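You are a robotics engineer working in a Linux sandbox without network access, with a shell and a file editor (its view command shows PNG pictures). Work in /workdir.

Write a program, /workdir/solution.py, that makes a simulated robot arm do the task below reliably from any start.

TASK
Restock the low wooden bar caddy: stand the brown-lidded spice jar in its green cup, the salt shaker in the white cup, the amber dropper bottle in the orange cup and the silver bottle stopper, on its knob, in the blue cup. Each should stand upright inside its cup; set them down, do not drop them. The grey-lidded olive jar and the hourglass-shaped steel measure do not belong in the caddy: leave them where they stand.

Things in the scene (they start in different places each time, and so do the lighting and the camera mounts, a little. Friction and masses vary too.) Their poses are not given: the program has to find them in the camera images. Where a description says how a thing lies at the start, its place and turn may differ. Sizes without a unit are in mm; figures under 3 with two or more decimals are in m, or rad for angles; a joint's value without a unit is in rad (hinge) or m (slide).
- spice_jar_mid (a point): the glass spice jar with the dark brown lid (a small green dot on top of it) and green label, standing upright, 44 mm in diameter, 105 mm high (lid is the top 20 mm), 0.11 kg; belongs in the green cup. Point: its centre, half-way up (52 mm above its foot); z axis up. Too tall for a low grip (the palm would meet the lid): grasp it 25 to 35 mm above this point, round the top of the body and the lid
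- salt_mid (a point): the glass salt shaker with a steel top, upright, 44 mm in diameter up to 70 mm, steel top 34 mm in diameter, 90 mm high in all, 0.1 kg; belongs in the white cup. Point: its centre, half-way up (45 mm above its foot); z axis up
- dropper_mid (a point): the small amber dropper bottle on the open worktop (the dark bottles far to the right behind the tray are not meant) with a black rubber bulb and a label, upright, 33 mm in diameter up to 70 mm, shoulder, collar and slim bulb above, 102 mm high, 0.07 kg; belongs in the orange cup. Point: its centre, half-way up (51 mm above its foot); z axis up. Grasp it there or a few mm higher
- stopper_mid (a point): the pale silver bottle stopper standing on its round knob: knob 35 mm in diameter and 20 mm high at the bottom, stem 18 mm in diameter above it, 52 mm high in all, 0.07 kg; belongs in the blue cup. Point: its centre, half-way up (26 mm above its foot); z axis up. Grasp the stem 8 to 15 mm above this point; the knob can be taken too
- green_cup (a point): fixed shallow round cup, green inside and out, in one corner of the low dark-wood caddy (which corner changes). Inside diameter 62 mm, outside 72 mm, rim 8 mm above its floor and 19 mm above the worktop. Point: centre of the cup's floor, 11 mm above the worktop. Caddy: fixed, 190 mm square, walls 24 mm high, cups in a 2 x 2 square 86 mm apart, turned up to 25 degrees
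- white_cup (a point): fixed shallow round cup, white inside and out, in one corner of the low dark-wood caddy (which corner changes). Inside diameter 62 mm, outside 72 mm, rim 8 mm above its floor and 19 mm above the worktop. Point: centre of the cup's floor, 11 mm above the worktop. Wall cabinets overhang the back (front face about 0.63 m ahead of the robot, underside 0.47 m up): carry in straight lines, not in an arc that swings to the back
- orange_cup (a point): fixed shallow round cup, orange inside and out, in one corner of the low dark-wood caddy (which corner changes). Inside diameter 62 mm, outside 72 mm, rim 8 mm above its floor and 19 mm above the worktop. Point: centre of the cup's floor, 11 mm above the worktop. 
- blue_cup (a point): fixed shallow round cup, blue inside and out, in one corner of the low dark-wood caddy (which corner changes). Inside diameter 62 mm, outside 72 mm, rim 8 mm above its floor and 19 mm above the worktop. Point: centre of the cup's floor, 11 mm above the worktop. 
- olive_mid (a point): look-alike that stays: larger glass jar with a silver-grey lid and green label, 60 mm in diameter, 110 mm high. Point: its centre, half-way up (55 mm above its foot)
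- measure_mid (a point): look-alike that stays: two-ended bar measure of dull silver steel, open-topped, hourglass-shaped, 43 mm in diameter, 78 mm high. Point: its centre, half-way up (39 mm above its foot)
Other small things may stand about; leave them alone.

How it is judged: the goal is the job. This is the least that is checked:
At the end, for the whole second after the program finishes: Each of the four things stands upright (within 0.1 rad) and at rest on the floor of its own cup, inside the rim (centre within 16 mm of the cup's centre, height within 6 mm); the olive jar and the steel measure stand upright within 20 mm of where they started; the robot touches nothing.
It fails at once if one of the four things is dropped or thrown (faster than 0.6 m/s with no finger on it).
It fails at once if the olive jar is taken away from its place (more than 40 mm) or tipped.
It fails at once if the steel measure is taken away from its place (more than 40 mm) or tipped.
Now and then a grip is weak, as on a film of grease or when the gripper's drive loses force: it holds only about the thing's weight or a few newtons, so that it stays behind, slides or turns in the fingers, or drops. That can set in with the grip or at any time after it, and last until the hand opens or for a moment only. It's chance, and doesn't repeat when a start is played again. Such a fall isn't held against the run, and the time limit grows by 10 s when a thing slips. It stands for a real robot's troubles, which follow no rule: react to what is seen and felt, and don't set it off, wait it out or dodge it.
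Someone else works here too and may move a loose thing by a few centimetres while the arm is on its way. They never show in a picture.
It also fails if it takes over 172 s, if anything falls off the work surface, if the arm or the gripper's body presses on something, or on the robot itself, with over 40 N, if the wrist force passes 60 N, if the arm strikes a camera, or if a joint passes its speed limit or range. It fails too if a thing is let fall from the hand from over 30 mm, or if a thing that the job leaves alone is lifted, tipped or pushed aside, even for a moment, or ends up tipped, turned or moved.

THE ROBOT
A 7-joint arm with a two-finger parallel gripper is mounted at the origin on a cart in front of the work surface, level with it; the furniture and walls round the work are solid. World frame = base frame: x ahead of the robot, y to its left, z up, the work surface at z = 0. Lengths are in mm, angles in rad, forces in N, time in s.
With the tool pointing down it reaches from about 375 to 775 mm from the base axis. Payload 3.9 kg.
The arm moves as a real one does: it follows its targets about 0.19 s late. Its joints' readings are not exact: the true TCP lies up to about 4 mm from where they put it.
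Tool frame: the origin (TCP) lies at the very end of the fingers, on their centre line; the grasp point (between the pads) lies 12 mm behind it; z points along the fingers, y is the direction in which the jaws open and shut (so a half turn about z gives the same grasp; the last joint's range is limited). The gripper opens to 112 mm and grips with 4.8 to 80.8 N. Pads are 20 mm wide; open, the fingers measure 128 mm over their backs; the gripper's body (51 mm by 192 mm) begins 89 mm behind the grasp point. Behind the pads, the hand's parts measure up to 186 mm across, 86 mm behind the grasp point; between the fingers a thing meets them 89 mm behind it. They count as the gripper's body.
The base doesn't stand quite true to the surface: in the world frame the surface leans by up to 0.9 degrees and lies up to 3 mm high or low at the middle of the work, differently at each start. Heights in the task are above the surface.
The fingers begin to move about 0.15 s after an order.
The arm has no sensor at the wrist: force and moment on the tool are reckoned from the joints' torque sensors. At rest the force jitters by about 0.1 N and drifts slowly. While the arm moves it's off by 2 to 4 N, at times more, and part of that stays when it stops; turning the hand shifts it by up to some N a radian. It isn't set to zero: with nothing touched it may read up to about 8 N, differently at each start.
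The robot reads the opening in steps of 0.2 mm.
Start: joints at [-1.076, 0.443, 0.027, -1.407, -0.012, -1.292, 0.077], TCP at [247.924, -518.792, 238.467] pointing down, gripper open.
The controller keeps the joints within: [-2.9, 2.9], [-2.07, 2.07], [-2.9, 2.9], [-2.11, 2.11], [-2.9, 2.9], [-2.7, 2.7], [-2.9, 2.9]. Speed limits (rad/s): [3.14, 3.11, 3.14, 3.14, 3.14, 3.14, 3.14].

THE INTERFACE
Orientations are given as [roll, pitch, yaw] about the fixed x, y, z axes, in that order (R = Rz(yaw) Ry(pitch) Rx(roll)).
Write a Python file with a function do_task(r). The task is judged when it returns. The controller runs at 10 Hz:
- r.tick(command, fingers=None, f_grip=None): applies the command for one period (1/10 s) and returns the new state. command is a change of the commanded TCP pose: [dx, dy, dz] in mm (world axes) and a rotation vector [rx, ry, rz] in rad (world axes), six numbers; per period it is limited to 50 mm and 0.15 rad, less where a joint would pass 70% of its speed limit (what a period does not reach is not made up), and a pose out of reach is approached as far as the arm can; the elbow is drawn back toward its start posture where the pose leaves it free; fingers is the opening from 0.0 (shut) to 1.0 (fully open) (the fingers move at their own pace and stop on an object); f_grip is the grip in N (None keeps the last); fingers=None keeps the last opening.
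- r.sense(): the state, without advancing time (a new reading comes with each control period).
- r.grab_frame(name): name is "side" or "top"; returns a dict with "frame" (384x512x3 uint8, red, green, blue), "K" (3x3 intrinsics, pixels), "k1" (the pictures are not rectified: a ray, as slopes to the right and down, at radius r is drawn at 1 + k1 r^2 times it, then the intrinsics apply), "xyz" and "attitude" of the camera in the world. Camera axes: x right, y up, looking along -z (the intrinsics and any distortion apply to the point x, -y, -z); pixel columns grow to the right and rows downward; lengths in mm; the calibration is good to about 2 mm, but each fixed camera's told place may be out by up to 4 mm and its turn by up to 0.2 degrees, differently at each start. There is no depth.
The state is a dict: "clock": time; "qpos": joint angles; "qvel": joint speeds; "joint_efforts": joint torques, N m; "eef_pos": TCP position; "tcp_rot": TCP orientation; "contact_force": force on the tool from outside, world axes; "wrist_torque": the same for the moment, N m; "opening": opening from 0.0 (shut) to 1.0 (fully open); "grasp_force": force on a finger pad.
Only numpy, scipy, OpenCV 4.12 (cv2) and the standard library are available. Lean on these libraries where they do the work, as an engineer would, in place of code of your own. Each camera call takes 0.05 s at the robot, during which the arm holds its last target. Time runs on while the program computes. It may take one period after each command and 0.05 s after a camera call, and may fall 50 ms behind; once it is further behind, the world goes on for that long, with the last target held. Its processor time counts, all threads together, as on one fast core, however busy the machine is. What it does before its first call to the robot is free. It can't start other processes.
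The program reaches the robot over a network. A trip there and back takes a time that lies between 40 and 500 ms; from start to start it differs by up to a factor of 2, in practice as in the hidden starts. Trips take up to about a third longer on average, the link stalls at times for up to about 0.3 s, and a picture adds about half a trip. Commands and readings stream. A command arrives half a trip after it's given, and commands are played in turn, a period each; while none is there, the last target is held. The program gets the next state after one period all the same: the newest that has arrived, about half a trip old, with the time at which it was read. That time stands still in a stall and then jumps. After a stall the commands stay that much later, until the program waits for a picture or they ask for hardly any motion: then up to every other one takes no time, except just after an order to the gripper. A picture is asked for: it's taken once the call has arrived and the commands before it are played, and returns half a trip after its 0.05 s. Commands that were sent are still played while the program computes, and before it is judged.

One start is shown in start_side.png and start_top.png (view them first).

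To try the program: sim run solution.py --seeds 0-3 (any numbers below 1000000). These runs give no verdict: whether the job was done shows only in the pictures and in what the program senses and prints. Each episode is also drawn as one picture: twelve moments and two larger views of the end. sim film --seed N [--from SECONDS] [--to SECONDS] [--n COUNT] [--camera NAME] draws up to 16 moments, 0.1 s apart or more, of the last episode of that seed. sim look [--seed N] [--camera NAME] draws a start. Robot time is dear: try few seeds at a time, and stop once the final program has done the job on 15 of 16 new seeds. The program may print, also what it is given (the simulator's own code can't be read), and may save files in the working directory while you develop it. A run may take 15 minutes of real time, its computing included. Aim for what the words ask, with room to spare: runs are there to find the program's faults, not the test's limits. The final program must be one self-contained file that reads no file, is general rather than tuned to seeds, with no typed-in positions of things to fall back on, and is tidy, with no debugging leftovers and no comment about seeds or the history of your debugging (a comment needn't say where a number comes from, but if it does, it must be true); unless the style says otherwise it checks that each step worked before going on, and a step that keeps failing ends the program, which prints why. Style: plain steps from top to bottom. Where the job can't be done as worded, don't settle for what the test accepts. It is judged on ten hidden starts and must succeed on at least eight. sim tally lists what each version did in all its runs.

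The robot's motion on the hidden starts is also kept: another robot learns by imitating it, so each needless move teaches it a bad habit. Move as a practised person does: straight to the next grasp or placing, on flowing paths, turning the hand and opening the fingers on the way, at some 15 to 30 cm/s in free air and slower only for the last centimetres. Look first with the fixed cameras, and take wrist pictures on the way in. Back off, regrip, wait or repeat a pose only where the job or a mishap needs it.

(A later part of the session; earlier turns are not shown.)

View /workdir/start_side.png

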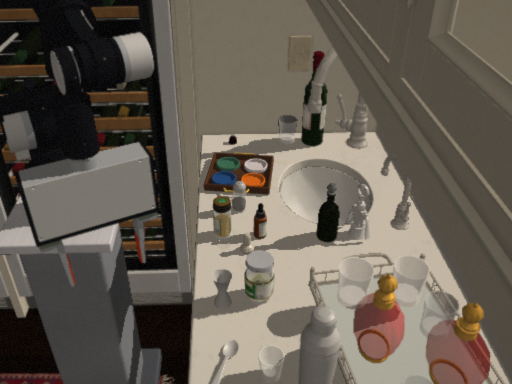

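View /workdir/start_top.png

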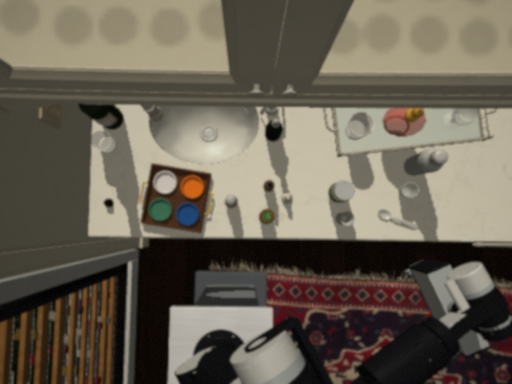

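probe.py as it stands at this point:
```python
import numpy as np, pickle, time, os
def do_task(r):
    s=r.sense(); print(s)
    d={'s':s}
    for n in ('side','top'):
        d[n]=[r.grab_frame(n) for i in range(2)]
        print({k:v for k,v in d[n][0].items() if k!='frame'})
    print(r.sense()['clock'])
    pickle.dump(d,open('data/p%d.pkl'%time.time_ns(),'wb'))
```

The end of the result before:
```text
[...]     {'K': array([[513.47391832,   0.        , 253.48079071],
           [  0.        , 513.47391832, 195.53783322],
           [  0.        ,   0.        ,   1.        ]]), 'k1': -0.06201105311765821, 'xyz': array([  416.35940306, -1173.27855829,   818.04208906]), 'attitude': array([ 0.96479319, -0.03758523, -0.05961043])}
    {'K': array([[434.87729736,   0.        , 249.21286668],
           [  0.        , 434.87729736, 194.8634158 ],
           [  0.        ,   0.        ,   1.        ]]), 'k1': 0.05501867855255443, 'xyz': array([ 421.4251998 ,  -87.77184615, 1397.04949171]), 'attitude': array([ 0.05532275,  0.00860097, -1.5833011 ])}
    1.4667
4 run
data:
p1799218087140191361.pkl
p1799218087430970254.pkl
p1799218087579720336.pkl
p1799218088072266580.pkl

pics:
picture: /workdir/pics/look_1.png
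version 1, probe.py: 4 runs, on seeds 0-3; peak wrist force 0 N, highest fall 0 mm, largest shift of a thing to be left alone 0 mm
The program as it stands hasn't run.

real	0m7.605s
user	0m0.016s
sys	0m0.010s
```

```bash
cd /workdir; python -c "
import cv2,glob,pickle,numpy as np
print(cv2.imread('pics/look_1.png').shape)
rows=[]
for f in sorted(glob.glob('data/p*.pkl')):
    d=pickle.load(open(f,'rb'))
    s=d['side'][0]['frame'][110:350,170:370]; t=d['top'][0]['frame'][90:270,80:400]
    print(d['side'][0]['xyz'], np.std(d['top'][0]['frame'].astype(float)-d['top'][1]['frame']))
    s=cv2.resize(s,None,fx=3,fy=3,interpolation=cv2.INTER_CUBIC); t=cv2.resize(t,None,fx=4,fy=4,interpolation=cv2.INTER_CUBIC)
    rows.append(np.hstack([s,t]))
cv2.imwrite('a.png',np.vstack(rows[:2])[...,::-1]);cv2.imwrite('b.png',np.vstack(rows[2:])[...,::-1])
"
```

View /workdir/a.png

View /workdir/b.png

View /workdir/pics/look_1.png

```text
(384, 512, 3)
[  456.85372629 -1159.40756221   836.703212  ] 1.3427049249698335
[  429.14604573 -1172.06144119   805.93367087] 1.3005428374410362
[  416.35940306 -1173.27855829   818.04208906] 1.3429550245015882
[  448.81385499 -1174.95408528   817.91892305] 1.322633126549272
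```

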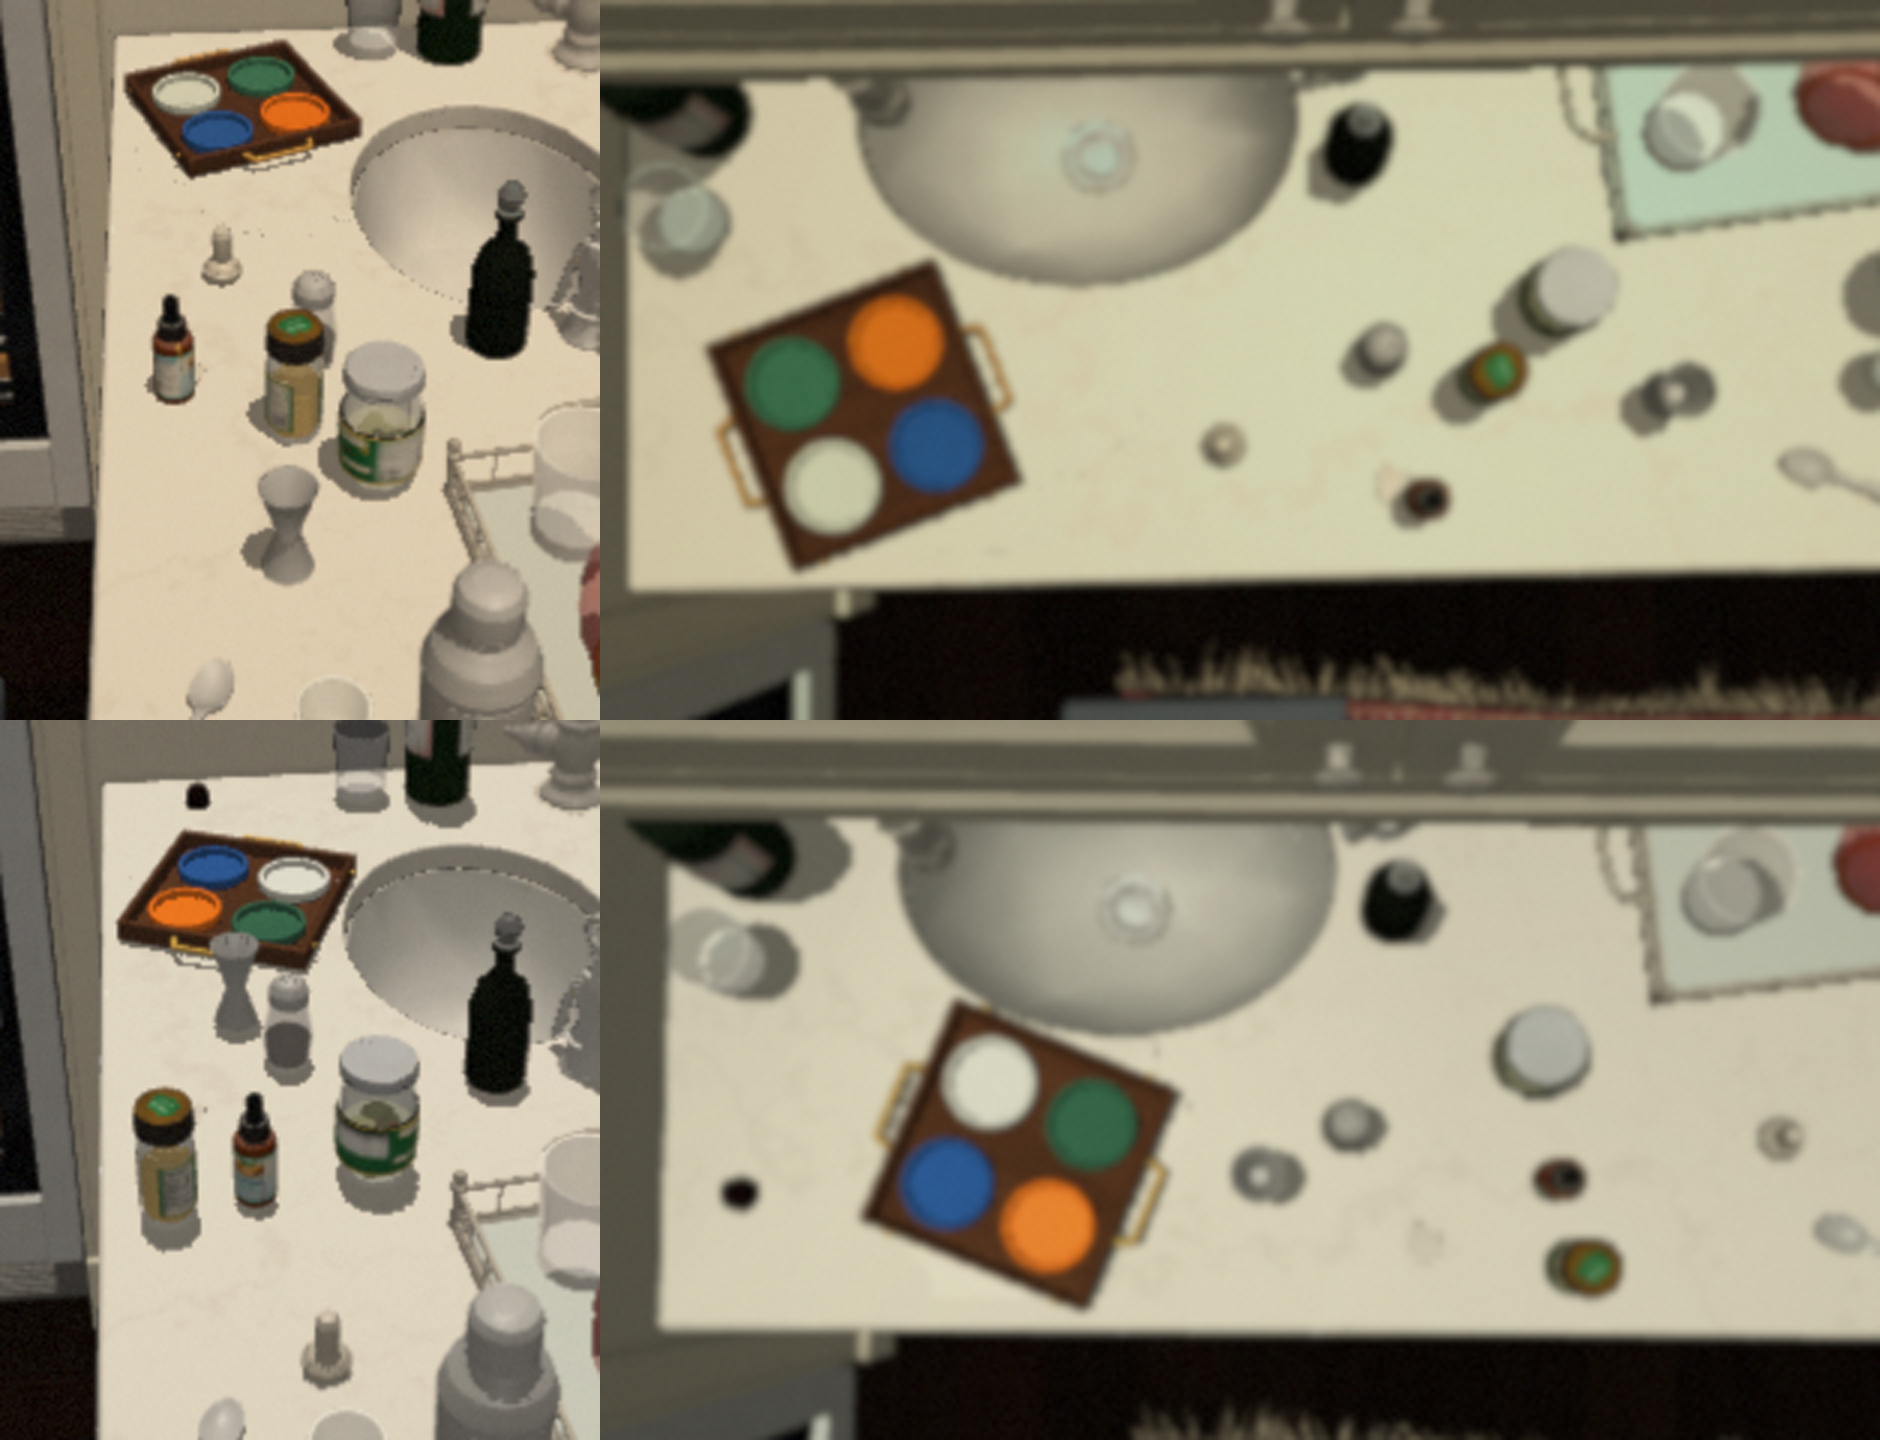

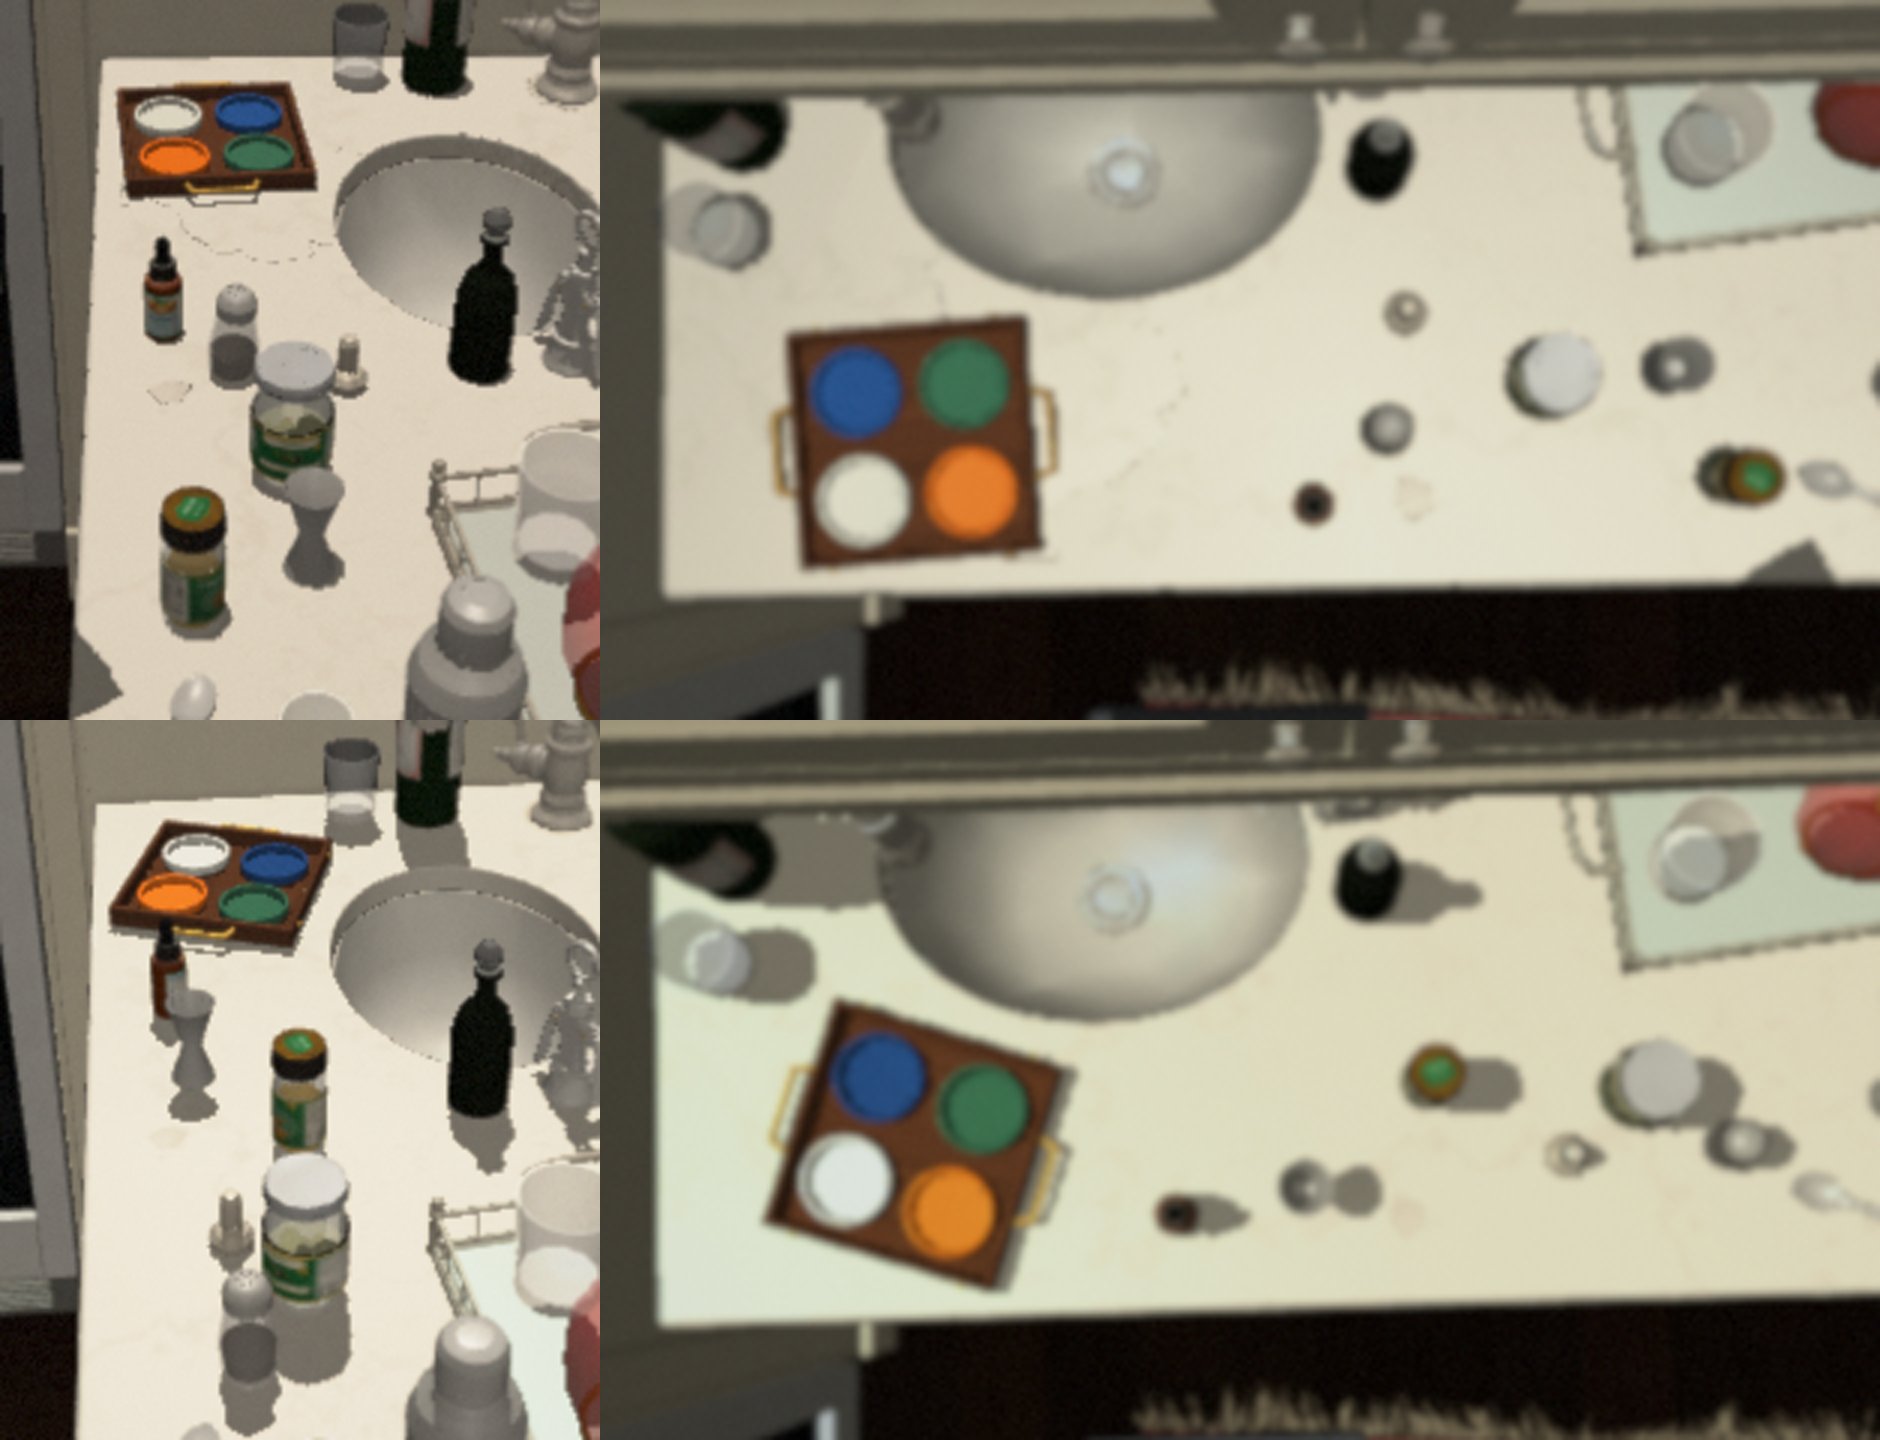

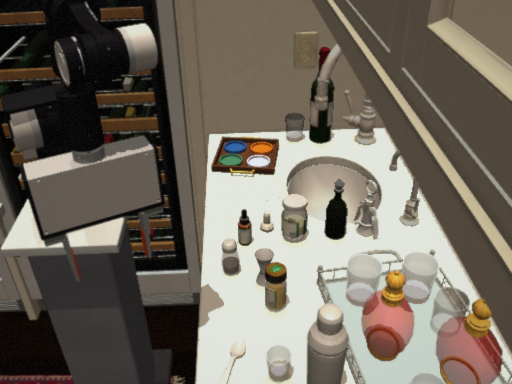

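```bash
cd /workdir; cat > probe.py <<'E'
import pickle, time
def do_task(r):
    d={n:[r.grab_frame(n)] for n in ('side','top')}
    f='data/p%d.pkl'%time.time_ns(); print(f)
    pickle.dump(d,open(f,'wb'))
E
sim run probe.py --seeds 4-23 > log.txt; python - <<'E'
import re,os,glob,pickle
t=open('log.txt').read()
for s,f in re.findall(r'seed (\d+): ran.*?(data/p\d+.pkl)',t,re.S): os.rename(f,'data/s%02d.pkl'%int(s))
for f,s in zip(sorted(glob.glob('data/p*.pkl')),(1,0,3,2)): os.rename(f,'data/s%02d.pkl'%s)
E
cat > geo.py <<'E'
import numpy as np,cv2,pickle
from scipy.spatial.transform import Rotation as Rot
def load(s):
    d=pickle.load(open('data/s%02d.pkl'%s,'rb')); return d['side'][0],d['top'][0]
def proj(f,P):
    R=Rot.from_euler('xyz',f['attitude']).as_matrix()
    c=(np.asarray(P,float)-f['xyz'])@R
    u=c[...,0]/-c[...,2]; v=c[...,1]/c[...,2]
    k=1+f['k1']*(u*u+v*v); K=f['K']
    return np.stack([K[0,0]*u*k+K[0,2],K[1,1]*v*k+K[1,2]],-1)
def ortho(f,z,x0=280,x1=700,y0=-520,y1=450,s=1.):
    X,Y=np.meshgrid(np.arange(x1,x0,-s),np.arange(y1,y0,-s),indexing='ij')
    uv=proj(f,np.stack([X,Y,0*X+z],-1)).astype(np.float32)
    return cv2.remap(f['frame'],uv[...,0],uv[...,1],cv2.INTER_CUBIC)
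E
python - <<'E'
from geo import *
ims=[]
for s in range(24):
    a,b=load(s); o=ortho(b,0,s=1.5).copy()
    for x in range(300,700,100): cv2.line(o,(0,int((700-x)/1.5)),(8,int((700-x)/1.5)),(255,0,0))
    for y in range(-500,450,100): cv2.line(o,(int((450-y)/1.5),0),(int((450-y)/1.5),8 if y else 20),(255,0,0))
    cv2.putText(o,str(s),(5,270),0,.6,(255,255,0))
    ims.append(o)
cv2.imwrite('a.png',np.vstack([np.hstack(ims[i:i+3]) for i in range(0,24,3)])[...,::-1])
ims=[cv2.resize(load(s)[0]['frame'][130:350,180:340],None,fx=2,fy=2,interpolation=cv2.INTER_CUBIC) for s in range(24)]
cv2.imwrite('b.png',np.vstack([np.hstack(ims[i:i+6]) for i in range(0,24,6)])[...,::-1])
E
```

View /workdir/a.png

View /workdir/b.png

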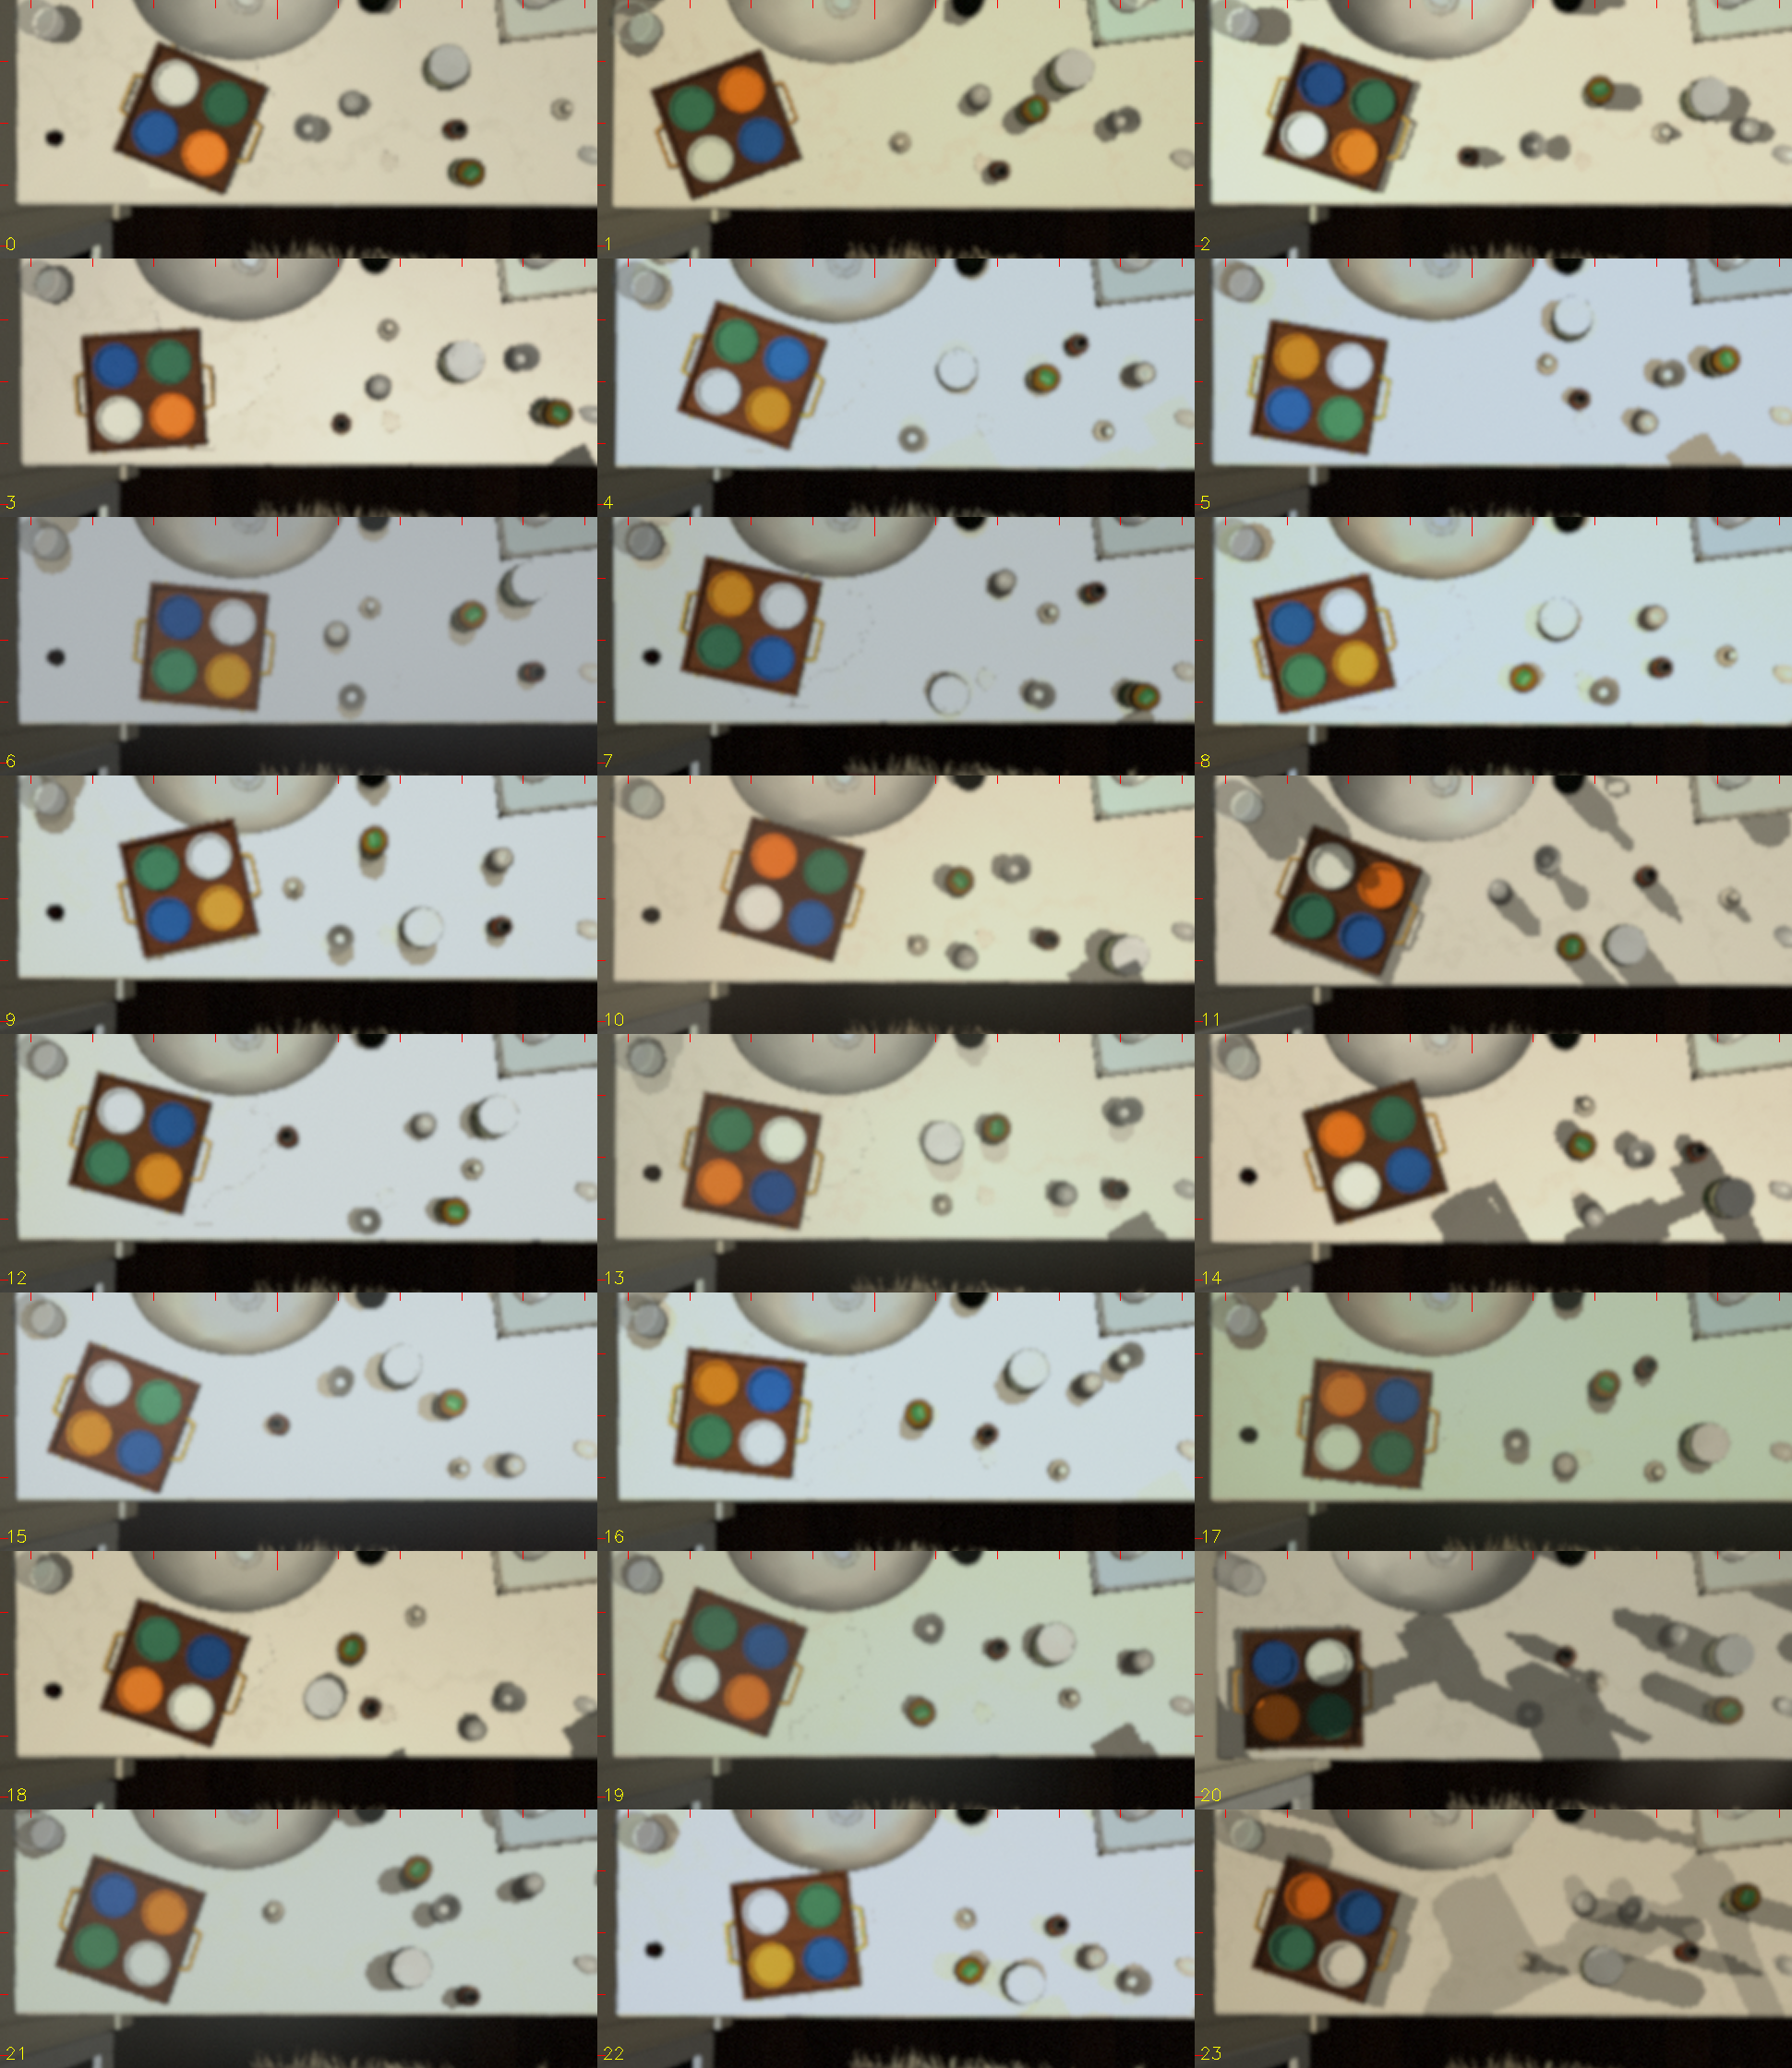

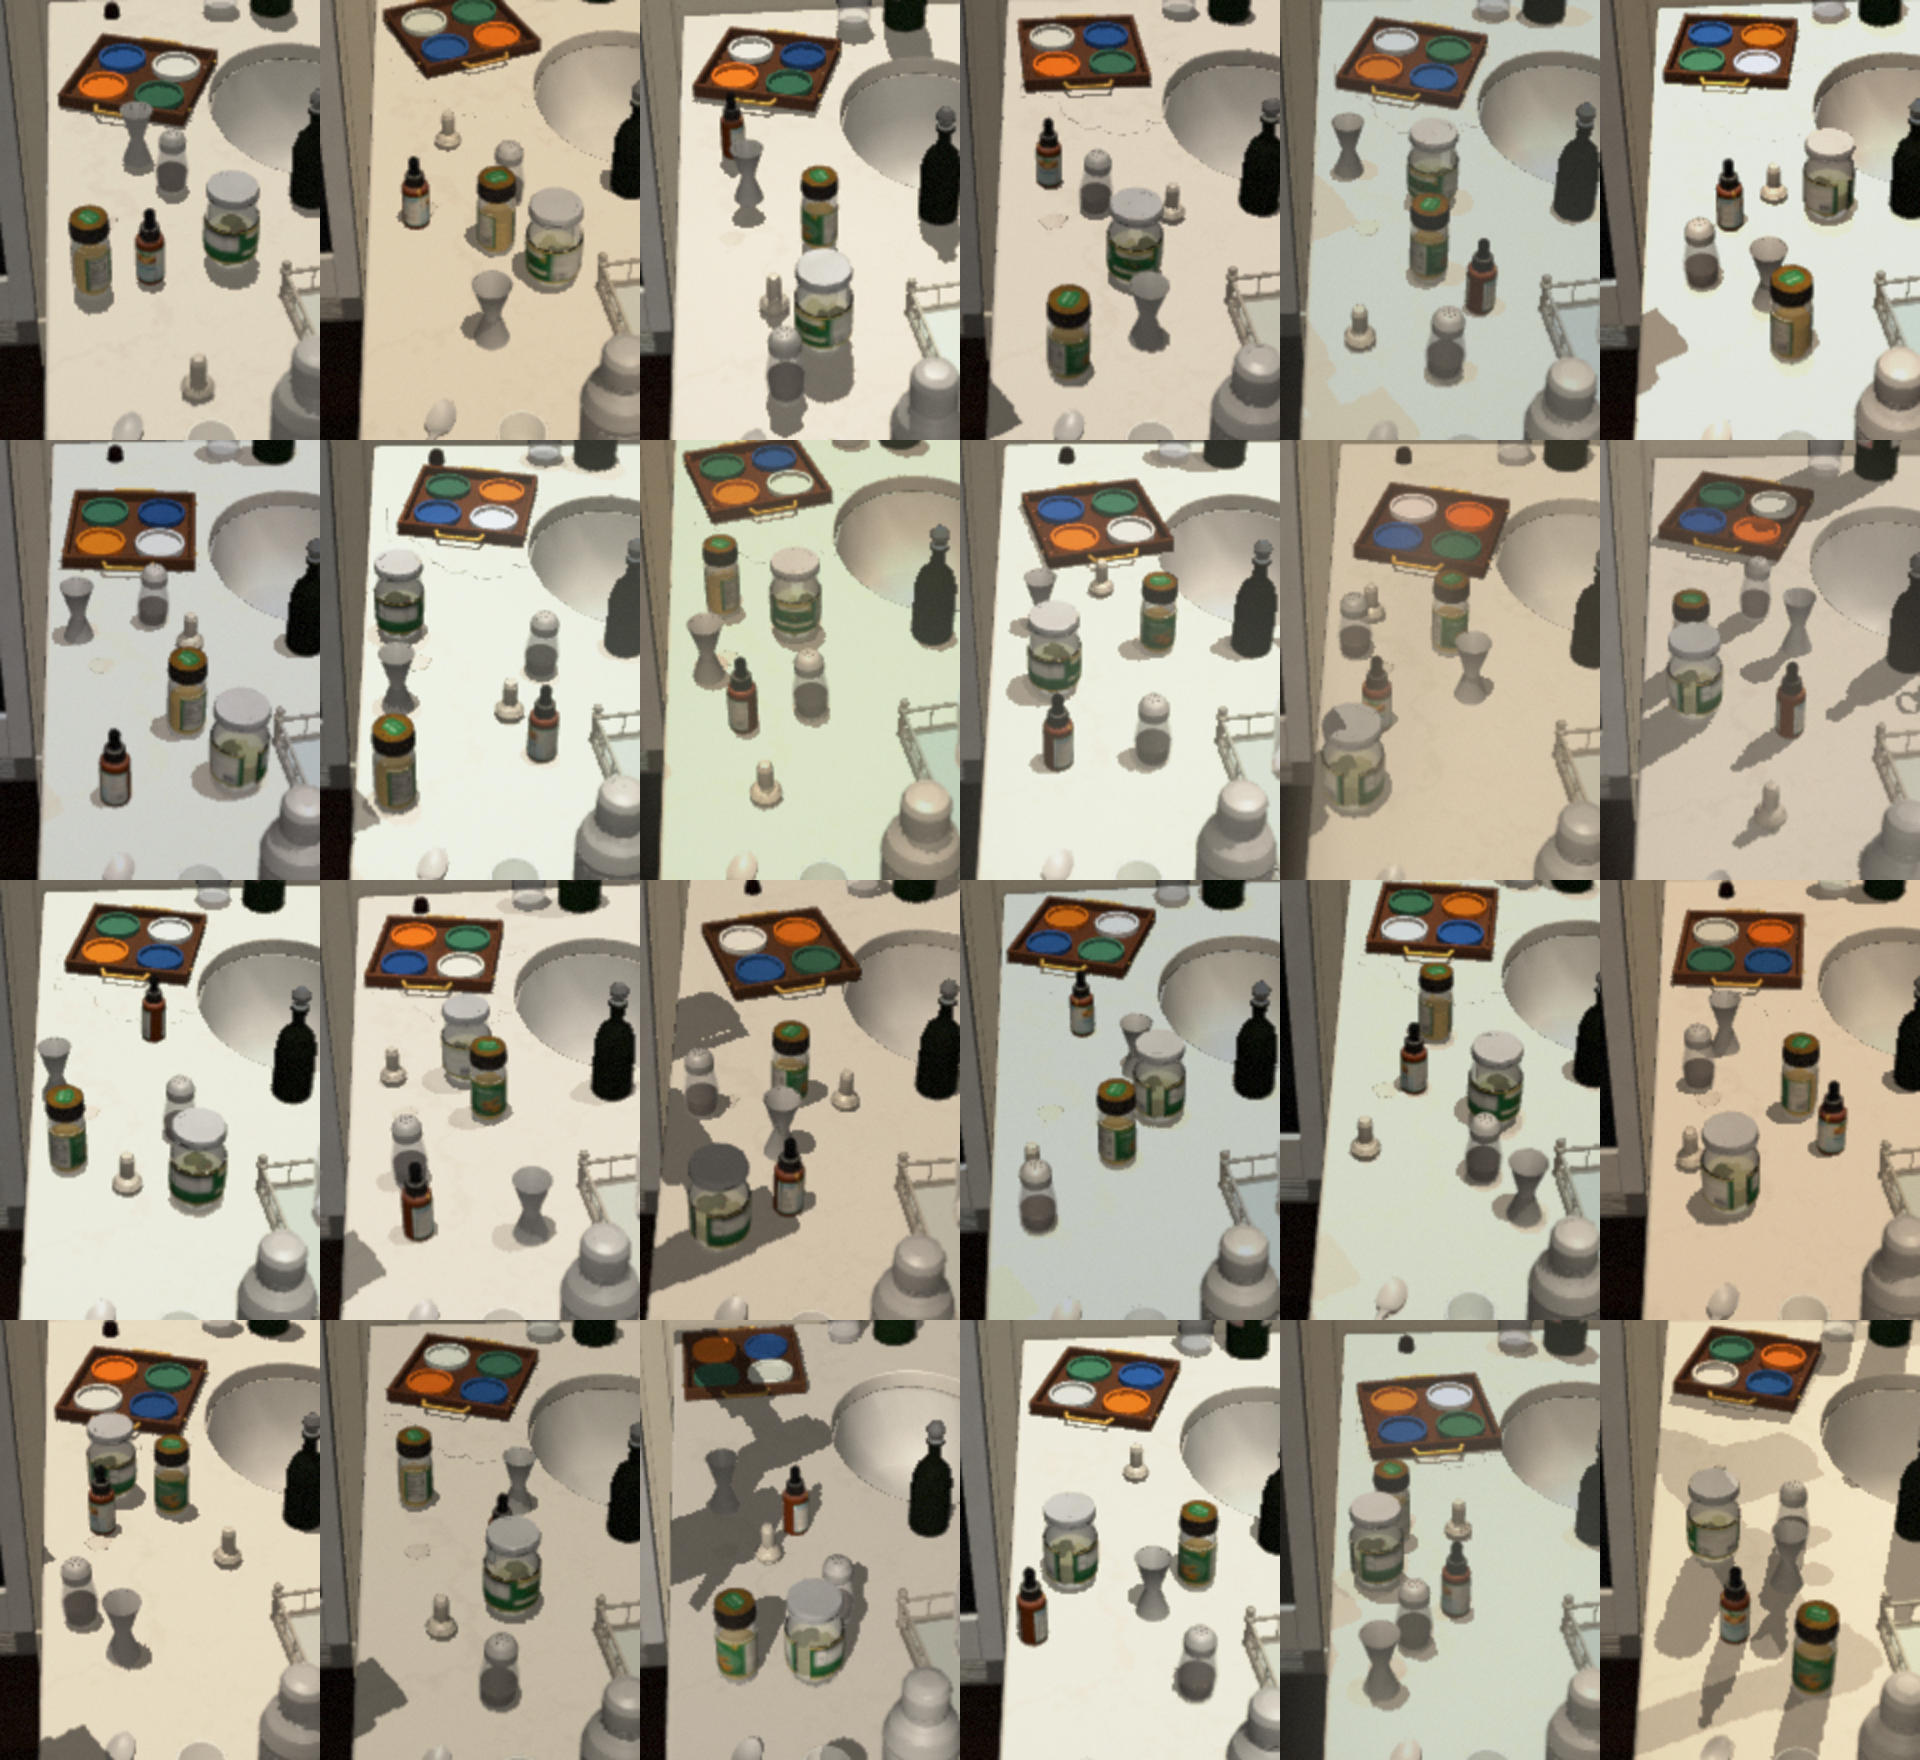

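```bash
cd /workdir; python - <<'E'
from geo import *
a=[cv2.resize(load(s)[0]['frame'][170:345,190:320],None,fx=5,fy=5,interpolation=cv2.INTER_NEAREST) for s in (0,8,21)]
b=[cv2.resize(load(s)[1]['frame'][160:250,215:378],None,fx=4,fy=4,interpolation=cv2.INTER_CUBIC)[:,:650] for s in (0,8,21,20,23,11)]
cv2.imwrite('a.png',np.vstack([np.hstack(a),np.hstack(b[:3]),np.hstack(b[3:])])[...,::-1])
E
```

View /workdir/a.png

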